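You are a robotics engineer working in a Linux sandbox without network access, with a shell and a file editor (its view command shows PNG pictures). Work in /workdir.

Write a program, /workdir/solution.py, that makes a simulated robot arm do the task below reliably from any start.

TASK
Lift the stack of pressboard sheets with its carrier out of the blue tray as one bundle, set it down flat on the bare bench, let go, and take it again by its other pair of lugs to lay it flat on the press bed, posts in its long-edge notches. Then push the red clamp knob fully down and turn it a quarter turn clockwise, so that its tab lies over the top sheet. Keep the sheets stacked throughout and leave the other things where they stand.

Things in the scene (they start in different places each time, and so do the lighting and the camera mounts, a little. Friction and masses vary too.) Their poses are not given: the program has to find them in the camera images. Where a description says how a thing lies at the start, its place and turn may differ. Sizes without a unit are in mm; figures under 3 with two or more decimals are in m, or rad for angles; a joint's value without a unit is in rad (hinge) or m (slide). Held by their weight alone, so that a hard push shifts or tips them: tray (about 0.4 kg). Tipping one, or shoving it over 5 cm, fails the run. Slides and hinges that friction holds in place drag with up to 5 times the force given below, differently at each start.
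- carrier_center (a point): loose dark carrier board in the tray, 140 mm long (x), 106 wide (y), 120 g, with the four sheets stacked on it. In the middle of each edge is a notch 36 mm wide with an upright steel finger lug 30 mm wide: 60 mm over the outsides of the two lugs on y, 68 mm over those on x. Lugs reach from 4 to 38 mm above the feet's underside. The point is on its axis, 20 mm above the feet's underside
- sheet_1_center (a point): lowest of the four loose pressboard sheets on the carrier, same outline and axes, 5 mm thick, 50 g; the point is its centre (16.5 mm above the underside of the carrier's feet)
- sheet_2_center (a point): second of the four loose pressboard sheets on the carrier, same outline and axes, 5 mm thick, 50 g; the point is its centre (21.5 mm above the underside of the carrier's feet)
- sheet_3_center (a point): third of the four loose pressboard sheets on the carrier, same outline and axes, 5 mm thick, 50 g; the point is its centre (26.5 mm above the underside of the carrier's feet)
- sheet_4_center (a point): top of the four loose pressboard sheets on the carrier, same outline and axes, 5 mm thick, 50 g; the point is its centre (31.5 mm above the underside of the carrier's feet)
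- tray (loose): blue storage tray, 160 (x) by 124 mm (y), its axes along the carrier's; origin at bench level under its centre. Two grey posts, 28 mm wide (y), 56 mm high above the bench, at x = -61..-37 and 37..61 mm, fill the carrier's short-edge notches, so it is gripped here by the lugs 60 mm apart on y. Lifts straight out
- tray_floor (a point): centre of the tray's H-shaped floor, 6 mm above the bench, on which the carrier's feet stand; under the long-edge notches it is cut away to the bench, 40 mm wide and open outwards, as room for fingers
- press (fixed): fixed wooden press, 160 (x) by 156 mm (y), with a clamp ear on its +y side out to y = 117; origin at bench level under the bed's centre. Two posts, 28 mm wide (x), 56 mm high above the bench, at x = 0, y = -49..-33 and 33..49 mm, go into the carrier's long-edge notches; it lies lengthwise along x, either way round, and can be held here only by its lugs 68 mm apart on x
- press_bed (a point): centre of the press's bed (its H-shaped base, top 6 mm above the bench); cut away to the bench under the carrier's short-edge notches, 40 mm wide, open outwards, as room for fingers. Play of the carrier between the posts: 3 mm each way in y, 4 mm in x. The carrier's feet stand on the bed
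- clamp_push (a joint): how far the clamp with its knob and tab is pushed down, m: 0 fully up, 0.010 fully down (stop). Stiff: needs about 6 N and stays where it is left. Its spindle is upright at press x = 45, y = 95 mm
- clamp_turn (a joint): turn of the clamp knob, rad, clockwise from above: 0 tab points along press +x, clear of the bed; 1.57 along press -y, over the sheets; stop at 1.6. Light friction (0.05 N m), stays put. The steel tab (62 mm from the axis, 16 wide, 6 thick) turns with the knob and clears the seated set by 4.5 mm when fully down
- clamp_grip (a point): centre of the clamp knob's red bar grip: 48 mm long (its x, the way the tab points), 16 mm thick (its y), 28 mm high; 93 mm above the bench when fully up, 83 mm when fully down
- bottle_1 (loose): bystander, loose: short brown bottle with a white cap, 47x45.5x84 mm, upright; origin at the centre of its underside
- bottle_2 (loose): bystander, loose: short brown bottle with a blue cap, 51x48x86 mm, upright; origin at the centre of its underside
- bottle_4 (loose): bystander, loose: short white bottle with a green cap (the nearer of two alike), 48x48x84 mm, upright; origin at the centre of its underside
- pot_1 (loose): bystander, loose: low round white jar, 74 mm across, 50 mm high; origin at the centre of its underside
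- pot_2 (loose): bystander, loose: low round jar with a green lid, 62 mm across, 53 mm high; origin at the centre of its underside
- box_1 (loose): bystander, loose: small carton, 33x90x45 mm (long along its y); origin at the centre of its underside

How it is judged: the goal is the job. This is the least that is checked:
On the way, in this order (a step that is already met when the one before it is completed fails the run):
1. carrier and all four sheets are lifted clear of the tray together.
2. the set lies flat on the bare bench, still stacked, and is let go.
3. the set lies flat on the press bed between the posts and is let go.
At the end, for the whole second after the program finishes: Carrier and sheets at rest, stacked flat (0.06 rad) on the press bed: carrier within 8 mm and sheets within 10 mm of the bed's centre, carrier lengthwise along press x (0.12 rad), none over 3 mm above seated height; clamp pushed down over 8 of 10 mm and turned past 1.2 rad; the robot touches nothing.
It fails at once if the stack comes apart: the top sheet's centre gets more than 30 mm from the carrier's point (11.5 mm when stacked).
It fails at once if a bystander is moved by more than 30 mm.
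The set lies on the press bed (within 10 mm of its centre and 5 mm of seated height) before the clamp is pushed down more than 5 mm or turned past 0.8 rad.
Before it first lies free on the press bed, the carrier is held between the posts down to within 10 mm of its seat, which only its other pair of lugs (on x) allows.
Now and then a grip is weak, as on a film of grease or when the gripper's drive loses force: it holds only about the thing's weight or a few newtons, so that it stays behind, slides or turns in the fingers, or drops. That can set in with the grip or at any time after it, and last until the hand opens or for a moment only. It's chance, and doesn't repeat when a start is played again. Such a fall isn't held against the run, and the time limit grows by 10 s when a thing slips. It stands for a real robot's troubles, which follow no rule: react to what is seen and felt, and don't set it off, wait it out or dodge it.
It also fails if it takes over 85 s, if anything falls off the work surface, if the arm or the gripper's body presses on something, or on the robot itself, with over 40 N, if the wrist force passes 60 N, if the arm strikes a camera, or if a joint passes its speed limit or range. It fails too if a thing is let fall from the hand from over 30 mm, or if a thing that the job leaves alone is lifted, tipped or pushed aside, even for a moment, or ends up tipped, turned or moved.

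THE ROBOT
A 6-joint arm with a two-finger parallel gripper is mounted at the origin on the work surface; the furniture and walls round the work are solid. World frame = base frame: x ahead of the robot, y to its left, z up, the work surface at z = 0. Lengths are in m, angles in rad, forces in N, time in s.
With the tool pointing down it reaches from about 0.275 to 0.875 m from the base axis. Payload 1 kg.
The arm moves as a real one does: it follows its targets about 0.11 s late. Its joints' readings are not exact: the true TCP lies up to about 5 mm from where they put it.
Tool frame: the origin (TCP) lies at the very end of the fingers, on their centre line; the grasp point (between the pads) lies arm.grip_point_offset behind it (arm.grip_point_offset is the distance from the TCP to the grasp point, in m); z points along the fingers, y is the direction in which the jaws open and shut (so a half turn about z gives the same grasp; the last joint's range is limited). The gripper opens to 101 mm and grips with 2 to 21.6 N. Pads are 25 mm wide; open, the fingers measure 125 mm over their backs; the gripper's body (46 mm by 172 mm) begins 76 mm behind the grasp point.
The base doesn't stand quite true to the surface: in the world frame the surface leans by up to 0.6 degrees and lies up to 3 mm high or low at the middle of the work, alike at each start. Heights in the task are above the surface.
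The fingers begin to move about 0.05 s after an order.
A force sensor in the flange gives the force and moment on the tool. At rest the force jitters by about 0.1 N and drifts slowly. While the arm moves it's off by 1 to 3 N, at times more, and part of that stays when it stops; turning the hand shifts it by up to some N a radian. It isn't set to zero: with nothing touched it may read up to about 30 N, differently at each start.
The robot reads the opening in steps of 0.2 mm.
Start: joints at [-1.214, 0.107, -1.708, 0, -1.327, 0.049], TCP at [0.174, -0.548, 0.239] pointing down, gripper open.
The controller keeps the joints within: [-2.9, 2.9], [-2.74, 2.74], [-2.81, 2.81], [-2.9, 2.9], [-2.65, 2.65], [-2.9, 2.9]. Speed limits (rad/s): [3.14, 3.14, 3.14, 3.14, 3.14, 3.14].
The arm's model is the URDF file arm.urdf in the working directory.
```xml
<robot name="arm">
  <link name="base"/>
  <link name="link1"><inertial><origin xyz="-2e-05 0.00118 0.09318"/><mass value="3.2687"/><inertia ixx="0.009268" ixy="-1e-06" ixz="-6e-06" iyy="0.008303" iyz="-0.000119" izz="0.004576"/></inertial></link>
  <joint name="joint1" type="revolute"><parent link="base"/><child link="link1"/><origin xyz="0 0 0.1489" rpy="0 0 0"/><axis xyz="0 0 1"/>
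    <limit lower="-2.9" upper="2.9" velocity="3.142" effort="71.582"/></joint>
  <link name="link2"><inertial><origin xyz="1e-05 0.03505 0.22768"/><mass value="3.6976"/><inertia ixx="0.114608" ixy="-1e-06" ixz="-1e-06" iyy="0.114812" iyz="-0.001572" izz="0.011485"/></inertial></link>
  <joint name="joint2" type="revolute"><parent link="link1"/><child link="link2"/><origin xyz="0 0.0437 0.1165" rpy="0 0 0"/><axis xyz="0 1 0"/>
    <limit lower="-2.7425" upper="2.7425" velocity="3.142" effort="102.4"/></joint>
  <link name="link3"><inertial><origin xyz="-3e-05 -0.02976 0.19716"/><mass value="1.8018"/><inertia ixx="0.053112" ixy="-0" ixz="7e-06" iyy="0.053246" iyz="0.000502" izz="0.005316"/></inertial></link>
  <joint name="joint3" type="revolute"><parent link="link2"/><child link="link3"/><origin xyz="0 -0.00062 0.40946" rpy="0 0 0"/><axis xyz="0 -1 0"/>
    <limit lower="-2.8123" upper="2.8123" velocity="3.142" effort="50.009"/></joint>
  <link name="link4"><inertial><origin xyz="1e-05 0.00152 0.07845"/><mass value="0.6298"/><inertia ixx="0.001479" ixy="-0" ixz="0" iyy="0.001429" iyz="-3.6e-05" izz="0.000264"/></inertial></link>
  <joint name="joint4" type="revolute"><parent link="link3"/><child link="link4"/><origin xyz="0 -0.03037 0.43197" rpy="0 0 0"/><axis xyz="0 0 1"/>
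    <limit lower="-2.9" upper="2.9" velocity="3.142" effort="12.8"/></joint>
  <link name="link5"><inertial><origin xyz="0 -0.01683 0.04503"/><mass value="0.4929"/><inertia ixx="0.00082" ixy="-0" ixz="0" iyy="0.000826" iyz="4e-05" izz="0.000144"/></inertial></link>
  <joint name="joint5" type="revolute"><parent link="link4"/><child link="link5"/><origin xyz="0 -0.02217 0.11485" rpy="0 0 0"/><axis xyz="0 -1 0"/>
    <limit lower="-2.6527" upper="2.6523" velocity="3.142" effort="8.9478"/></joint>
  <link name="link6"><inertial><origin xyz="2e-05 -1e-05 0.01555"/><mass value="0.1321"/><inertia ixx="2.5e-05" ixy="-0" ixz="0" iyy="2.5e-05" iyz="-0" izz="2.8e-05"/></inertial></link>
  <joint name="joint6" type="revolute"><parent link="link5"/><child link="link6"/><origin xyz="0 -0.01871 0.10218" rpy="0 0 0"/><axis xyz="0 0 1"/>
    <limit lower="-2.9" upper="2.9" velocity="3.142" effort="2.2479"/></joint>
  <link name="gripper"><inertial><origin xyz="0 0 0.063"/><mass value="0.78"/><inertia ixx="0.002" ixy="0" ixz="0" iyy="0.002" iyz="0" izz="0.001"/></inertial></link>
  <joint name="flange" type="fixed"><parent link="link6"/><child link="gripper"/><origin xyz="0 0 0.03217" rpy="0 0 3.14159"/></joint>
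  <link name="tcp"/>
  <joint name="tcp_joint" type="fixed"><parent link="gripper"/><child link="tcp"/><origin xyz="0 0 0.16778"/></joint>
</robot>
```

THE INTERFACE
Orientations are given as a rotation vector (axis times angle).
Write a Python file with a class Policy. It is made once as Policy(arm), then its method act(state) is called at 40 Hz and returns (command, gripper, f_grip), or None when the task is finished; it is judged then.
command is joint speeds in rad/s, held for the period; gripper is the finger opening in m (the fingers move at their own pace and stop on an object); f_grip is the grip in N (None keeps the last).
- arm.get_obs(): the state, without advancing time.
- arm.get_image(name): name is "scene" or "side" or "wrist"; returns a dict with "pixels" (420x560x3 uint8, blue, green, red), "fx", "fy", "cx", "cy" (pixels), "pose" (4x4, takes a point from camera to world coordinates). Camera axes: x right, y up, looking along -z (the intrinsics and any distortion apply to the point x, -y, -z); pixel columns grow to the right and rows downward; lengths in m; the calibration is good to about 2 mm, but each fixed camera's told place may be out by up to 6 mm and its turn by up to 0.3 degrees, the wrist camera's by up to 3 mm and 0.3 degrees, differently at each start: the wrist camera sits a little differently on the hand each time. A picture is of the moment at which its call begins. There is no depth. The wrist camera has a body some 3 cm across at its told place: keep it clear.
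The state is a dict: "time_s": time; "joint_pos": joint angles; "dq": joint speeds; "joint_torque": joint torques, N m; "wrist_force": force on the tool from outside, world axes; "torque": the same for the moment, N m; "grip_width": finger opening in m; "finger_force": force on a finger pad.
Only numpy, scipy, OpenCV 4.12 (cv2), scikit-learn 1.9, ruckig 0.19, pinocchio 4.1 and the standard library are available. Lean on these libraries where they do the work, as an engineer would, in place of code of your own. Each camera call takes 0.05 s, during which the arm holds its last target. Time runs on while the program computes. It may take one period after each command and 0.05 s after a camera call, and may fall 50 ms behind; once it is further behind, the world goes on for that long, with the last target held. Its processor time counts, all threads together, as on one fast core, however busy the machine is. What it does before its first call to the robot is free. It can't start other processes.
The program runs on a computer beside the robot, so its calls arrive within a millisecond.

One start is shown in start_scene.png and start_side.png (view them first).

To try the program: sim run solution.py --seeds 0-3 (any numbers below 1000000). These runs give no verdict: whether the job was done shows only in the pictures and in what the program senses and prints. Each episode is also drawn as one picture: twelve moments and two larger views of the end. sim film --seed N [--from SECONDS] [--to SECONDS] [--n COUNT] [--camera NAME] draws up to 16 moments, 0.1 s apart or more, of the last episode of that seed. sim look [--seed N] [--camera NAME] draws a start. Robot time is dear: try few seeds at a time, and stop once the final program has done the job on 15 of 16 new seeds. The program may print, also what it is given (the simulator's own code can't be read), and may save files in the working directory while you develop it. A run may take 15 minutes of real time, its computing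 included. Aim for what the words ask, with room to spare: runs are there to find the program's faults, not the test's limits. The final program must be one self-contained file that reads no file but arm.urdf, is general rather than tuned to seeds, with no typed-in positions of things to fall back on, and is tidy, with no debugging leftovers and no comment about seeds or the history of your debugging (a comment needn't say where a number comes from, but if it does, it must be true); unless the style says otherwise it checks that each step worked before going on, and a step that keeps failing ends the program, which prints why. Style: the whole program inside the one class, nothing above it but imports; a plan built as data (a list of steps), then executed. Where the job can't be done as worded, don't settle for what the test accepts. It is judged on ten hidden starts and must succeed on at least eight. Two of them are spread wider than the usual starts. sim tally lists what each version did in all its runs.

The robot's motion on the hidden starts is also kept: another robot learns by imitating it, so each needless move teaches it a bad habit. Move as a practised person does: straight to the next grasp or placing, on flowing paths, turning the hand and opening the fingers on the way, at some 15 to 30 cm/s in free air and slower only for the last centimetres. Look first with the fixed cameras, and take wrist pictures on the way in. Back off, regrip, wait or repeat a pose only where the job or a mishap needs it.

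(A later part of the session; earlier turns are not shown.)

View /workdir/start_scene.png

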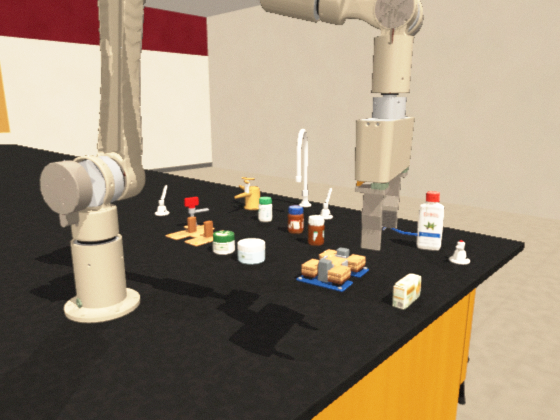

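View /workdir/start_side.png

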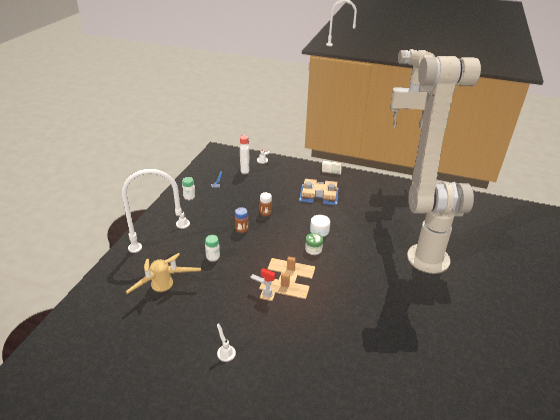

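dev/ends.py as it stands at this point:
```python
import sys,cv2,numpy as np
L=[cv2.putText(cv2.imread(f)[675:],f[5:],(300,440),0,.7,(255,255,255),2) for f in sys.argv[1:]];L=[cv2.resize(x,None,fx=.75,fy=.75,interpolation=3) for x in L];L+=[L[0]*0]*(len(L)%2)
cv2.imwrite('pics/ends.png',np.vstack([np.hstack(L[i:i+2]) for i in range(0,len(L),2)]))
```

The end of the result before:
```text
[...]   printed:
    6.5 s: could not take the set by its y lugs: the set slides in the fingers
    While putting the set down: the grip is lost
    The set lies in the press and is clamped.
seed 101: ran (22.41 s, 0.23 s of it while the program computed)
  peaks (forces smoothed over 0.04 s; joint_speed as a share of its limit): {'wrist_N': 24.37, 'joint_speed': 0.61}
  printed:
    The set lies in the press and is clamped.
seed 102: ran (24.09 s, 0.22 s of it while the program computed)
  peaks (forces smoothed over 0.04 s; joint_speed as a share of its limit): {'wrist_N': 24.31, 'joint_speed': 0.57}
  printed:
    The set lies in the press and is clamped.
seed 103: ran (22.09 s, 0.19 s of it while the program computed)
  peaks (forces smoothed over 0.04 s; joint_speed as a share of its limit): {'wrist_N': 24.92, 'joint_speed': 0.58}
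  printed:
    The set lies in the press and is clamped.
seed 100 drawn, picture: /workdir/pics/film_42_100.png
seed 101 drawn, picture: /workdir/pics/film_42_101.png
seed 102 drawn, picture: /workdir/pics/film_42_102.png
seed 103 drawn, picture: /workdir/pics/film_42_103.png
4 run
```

```bash
cd /workdir && python dev/ends.py pics/film_42_10[0-3].png; sim film --seed 100 --from 4.5 --to 12 --n 16 --camera side
```

View /workdir/pics/ends.png

```text
picture: /workdir/pics/part_0_100.png
```

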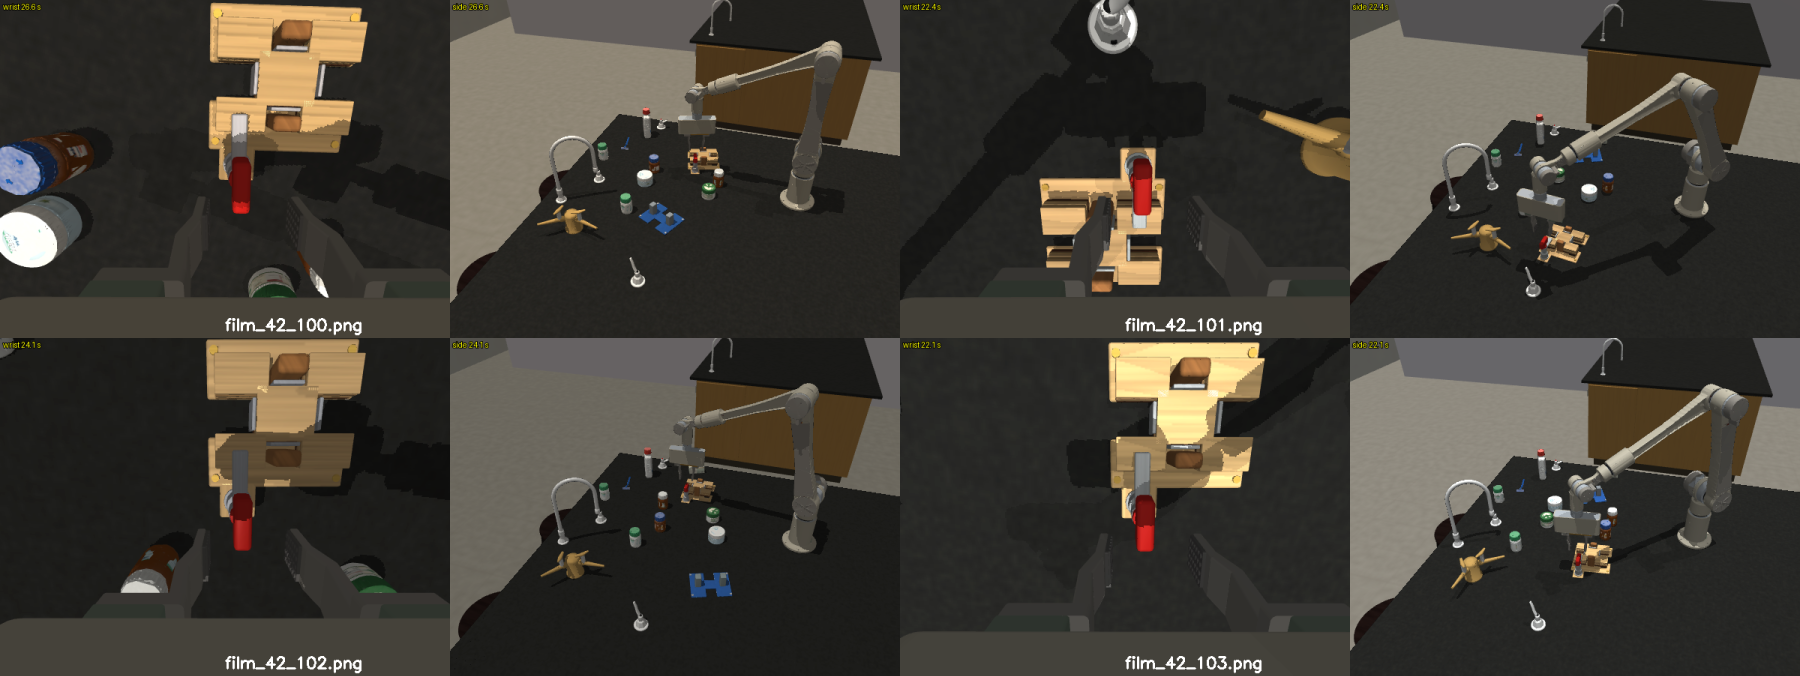

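View /workdir/pics/part_0_100.png

```bash
cd /workdir && sim run solution.py --seeds 104-107; sim tally | tail -2
```

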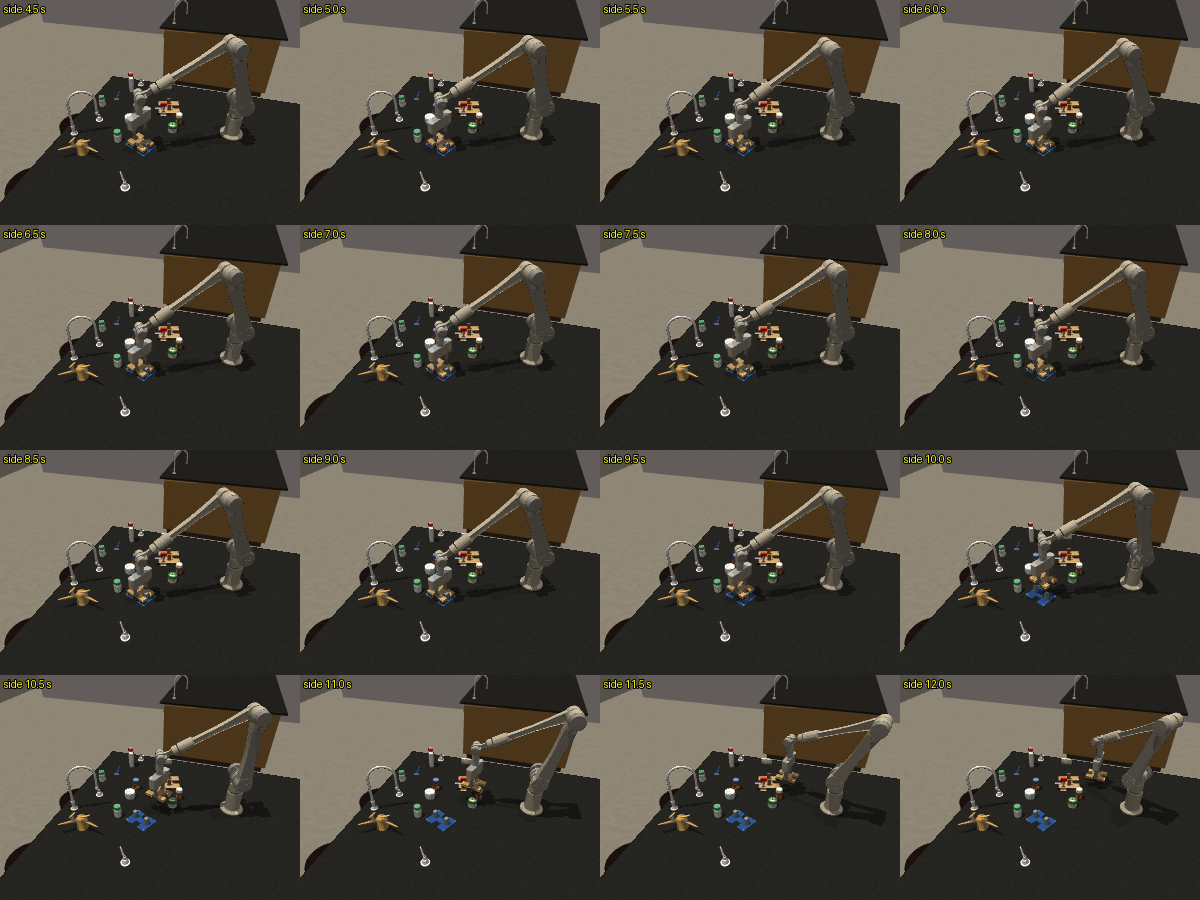

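```text
seed 104: ran (23.66 s, 0.46 s of it while the program computed)
  peaks (forces smoothed over 0.04 s; joint_speed as a share of its limit): {'wrist_N': 26.6, 'joint_speed': 0.57}
  printed:
    The set lies in the press and is clamped.
seed 105: ran (24.29 s, 0.44 s of it while the program computed)
  peaks (forces smoothed over 0.04 s; joint_speed as a share of its limit): {'wrist_N': 24.35, 'joint_speed': 0.65}
  printed:
    The set lies in the press and is clamped.
seed 106: ran (25.22 s, 0.35 s of it while the program computed)
  peaks (forces smoothed over 0.04 s; joint_speed as a share of its limit): {'wrist_N': 24.88, 'joint_speed': 0.57}
  printed:
    10.5 s: could not take the set by its x lugs: the set slides in the fingers
    While putting the set down: the grip is lost
    The set lies in the press and is clamped.
seed 107: ran (23.37 s, 0.17 s of it while the program computed)
  peaks (forces smoothed over 0.04 s; joint_speed as a share of its limit): {'wrist_N': 26.51, 'joint_speed': 0.57}
  printed:
    The set lies in the press and is clamped.
seed 104 drawn, picture: /workdir/pics/film_46_104.png
seed 105 drawn, picture: /workdir/pics/film_46_105.png
seed 106 drawn, picture: /workdir/pics/film_46_106.png
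seed 107 drawn, picture: /workdir/pics/film_46_107.png
4 run
version 12, dev/hook_15.py: 1 runs, on seeds 15; peak wrist force 15 N, highest fall 22 mm, largest shift of a thing to be left alone 2 mm
version 13, solution.py as it stands: 8 runs, on seeds 100-107; peak wrist force 27 N, highest fall 2 mm, largest shift of a thing to be left alone 2 mm
```

```bash
cd /workdir && python dev/ends.py pics/film_46_10[4-7].png
```

View /workdir/pics/ends.png

View /workdir/pics/film_46_106.png

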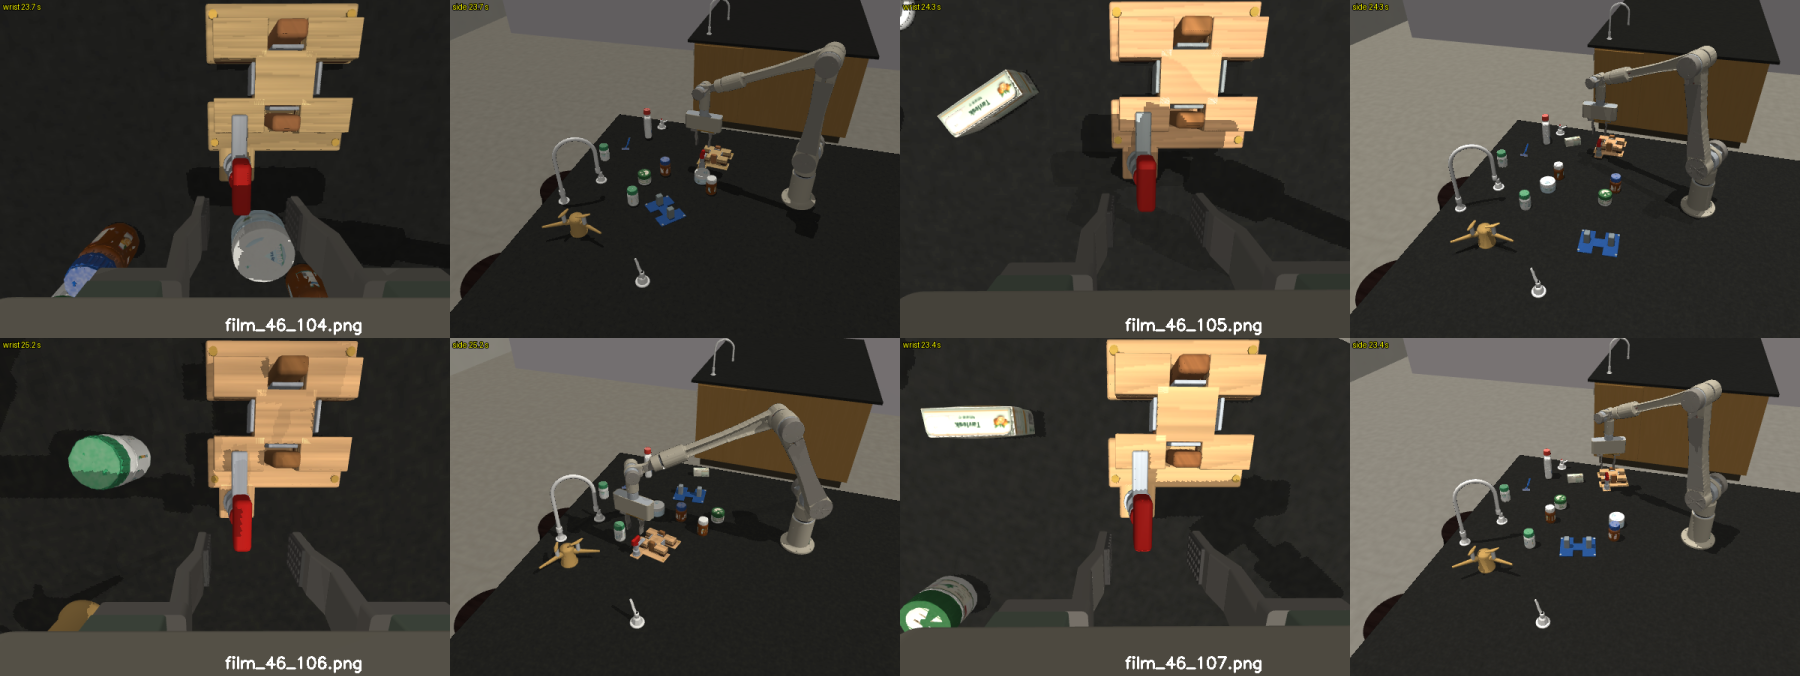

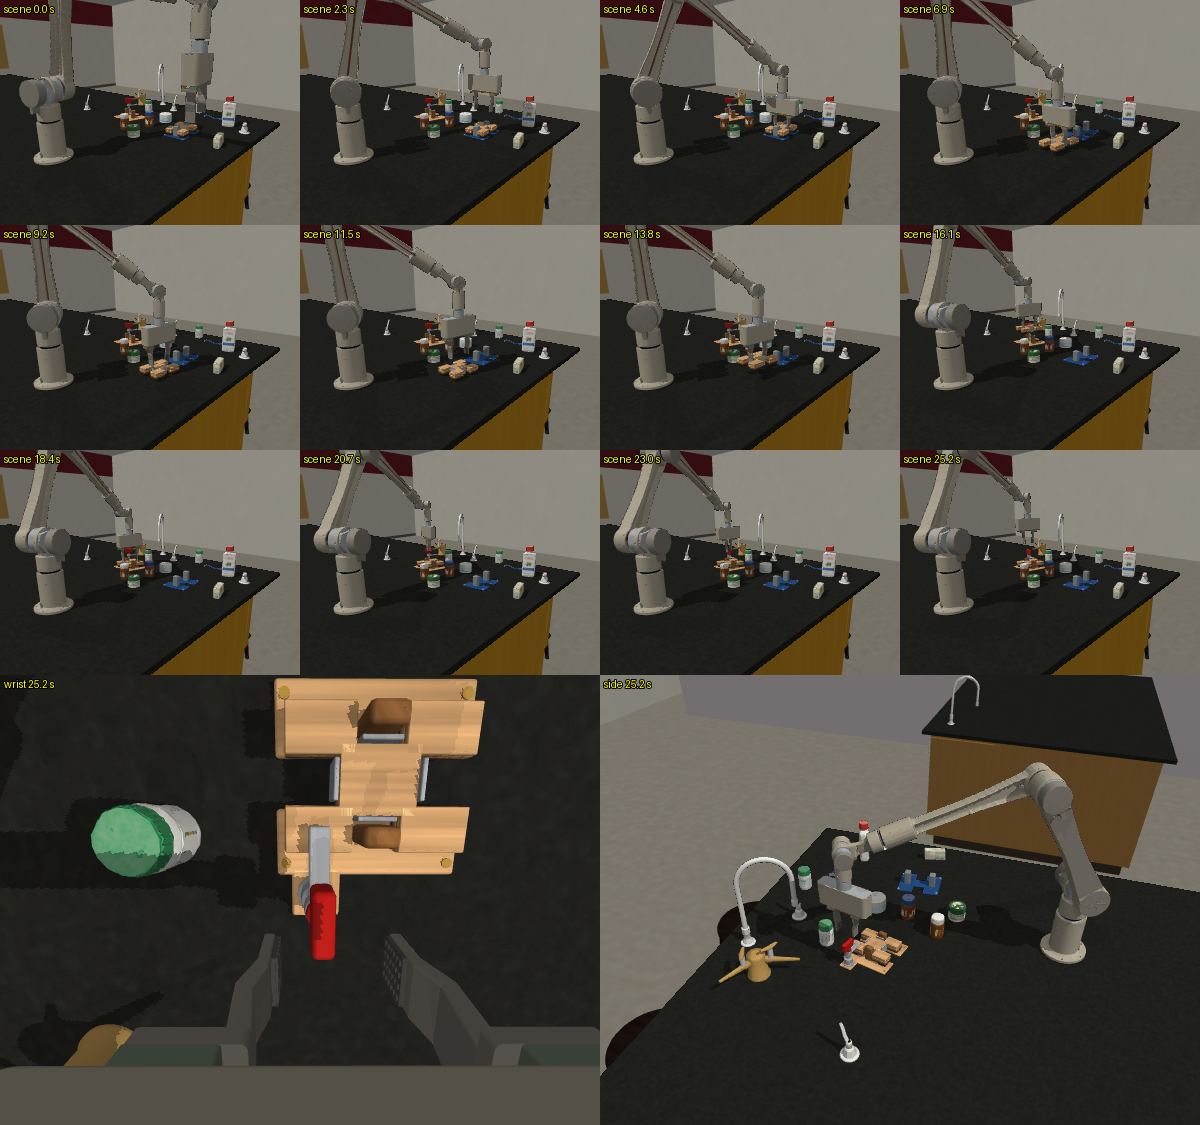

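```bash
cd /workdir && sim run solution.py --seeds 108-111 && python dev/ends.py pics/film_*_10[89].png pics/film_*_11[01].png
```

View /workdir/pics/ends.png

```text
seed 108: ran (24.53 s, 0.28 s of it while the program computed)
  peaks (forces smoothed over 0.04 s; joint_speed as a share of its limit): {'wrist_N': 26.53, 'joint_speed': 0.66}
  printed:
    The set lies in the press and is clamped.
seed 109: ran (22.29 s, 0.54 s of it while the program computed)
  peaks (forces smoothed over 0.04 s; joint_speed as a share of its limit): {'wrist_N': 24.4, 'joint_speed': 0.61}
  printed:
    The set lies in the press and is clamped.
seed 110: ran (21.35 s, 0.47 s of it while the program computed)
  peaks (forces smoothed over 0.04 s; joint_speed as a share of its limit): {'wrist_N': 24.75, 'joint_speed': 0.58}
  printed:
    The set lies in the press and is clamped.
seed 111: ran (23.83 s, 0.31 s of it while the program computed)
  peaks (forces smoothed over 0.04 s; joint_speed as a share of its limit): {'wrist_N': 29.91, 'joint_speed': 0.57}
  printed:
    The set lies in the press and is clamped.
seed 108 drawn, picture: /workdir/pics/film_50_108.png
seed 109 drawn, picture: /workdir/pics/film_50_109.png
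seed 110 drawn, picture: /workdir/pics/film_50_110.png
seed 111 drawn, picture: /workdir/pics/film_50_111.png
4 run
```

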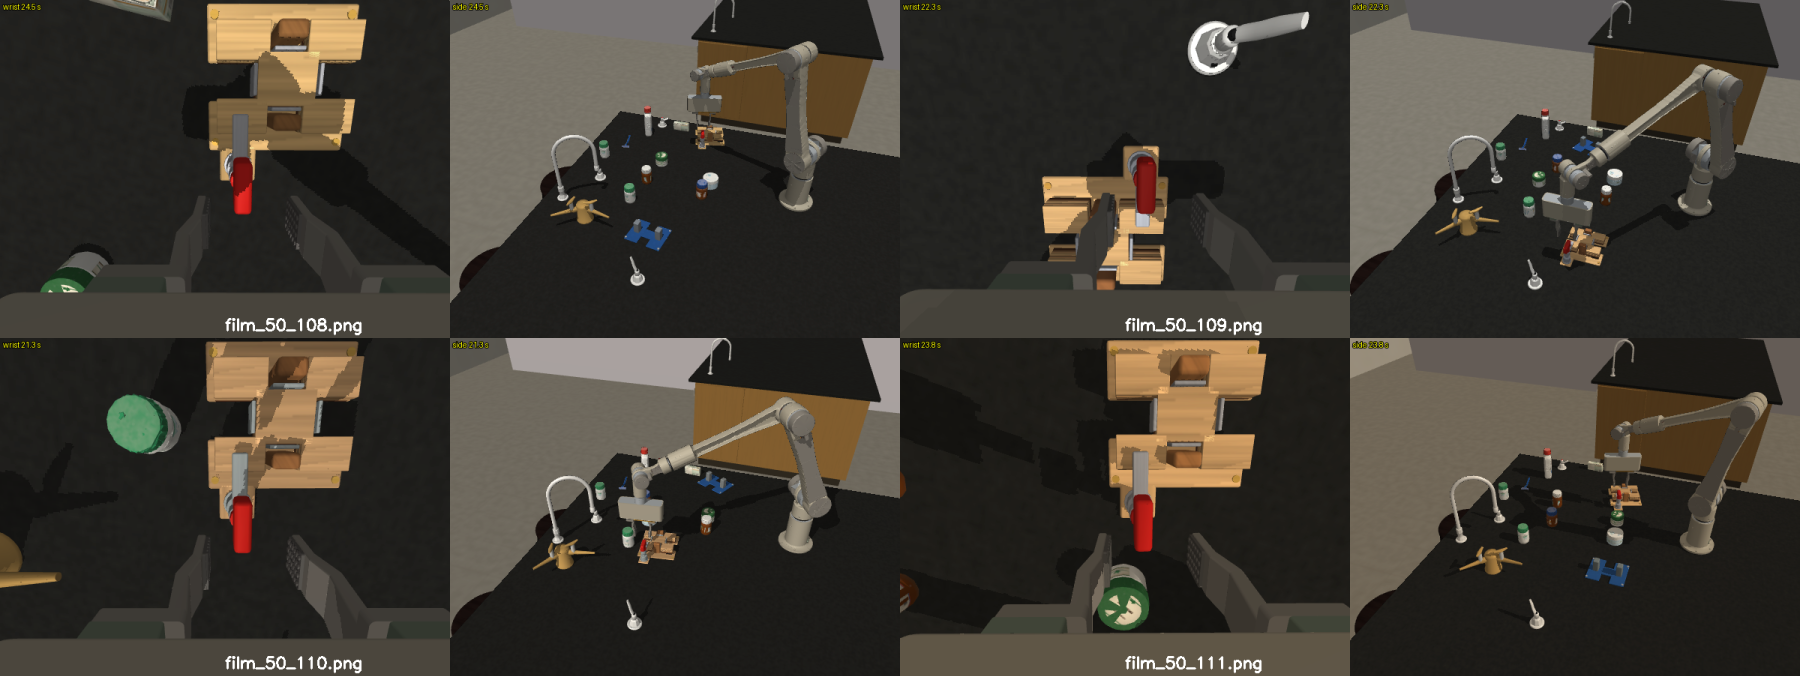

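```bash
cd /workdir && sim run solution.py --seeds 112-115 && python dev/ends.py pics/film_*_11[2-5].png; sim tally | tail -2
```

View /workdir/pics/ends.png

```text
seed 112: ran (23.2 s, 0.45 s of it while the program computed)
  peaks (forces smoothed over 0.04 s; joint_speed as a share of its limit): {'wrist_N': 24.9, 'joint_speed': 0.57}
  printed:
    The set lies in the press and is clamped.
seed 113: ran (22.71 s, 0.23 s of it while the program computed)
  peaks (forces smoothed over 0.04 s; joint_speed as a share of its limit): {'wrist_N': 25.72, 'joint_speed': 0.57}
  printed:
    The set lies in the press and is clamped.
seed 114: ran (21.28 s, 0.26 s of it while the program computed)
  peaks (forces smoothed over 0.04 s; joint_speed as a share of its limit): {'wrist_N': 23.43, 'joint_speed': 0.59}
  printed:
    The set lies in the press and is clamped.
seed 115: ran (21.98 s, 0.23 s of it while the program computed)
  peaks (forces smoothed over 0.04 s; joint_speed as a share of its limit): {'wrist_N': 25.91, 'joint_speed': 0.57}
  printed:
    The set lies in the press and is clamped.
seed 112 drawn, picture: /workdir/pics/film_54_112.png
seed 113 drawn, picture: /workdir/pics/film_54_113.png
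seed 114 drawn, picture: /workdir/pics/film_54_114.png
seed 115 drawn, picture: /workdir/pics/film_54_115.png
4 run
version 12, dev/hook_15.py: 1 runs, on seeds 15; peak wrist force 15 N, highest fall 22 mm, largest shift of a thing to be left alone 2 mm
version 13, solution.py as it stands: 16 runs, on seeds 100-115; peak wrist force 30 N, highest fall 3 mm, largest shift of a thing to be left alone 2 mm
```

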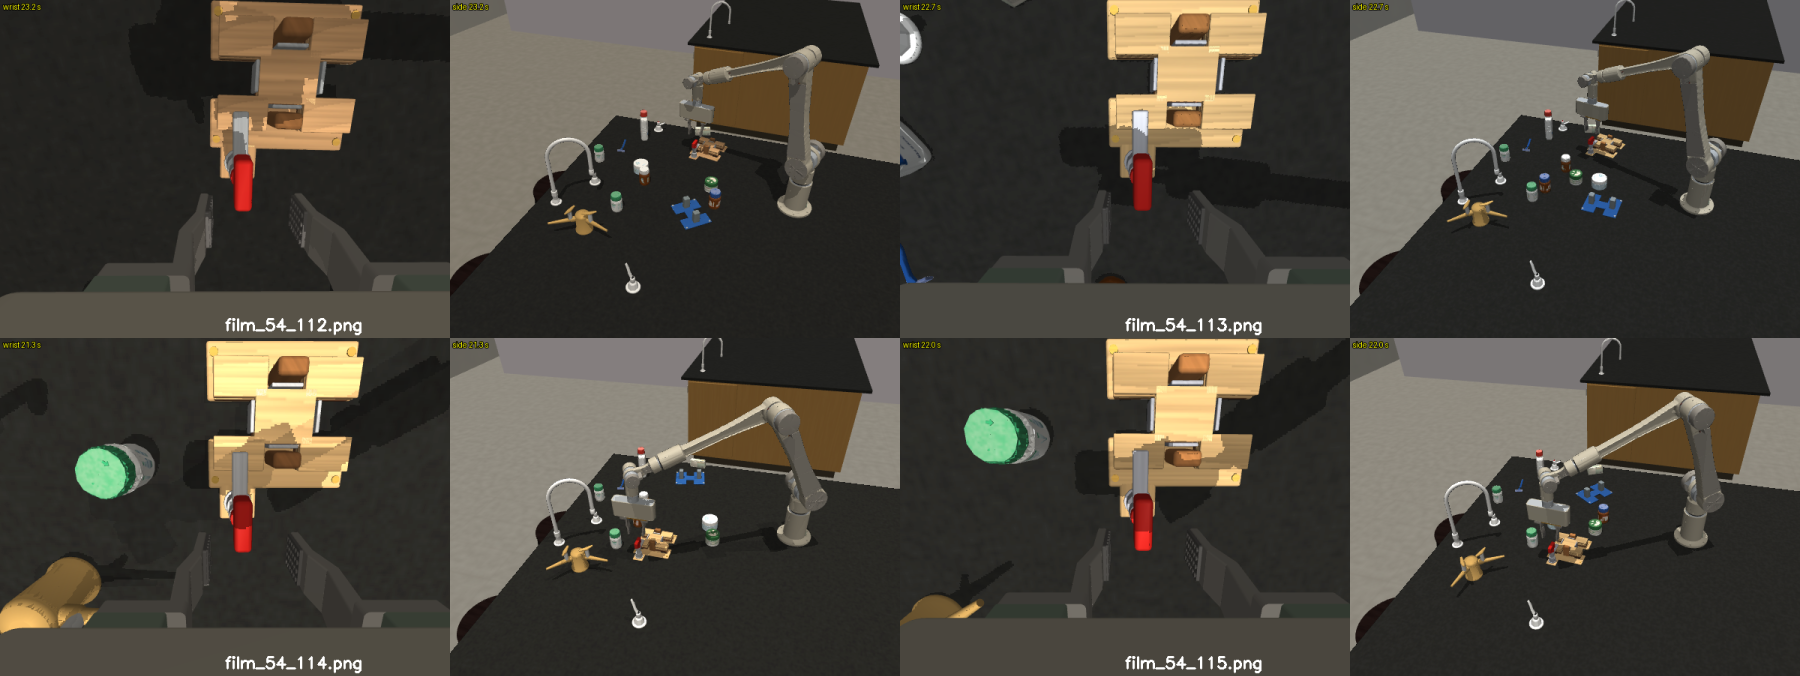

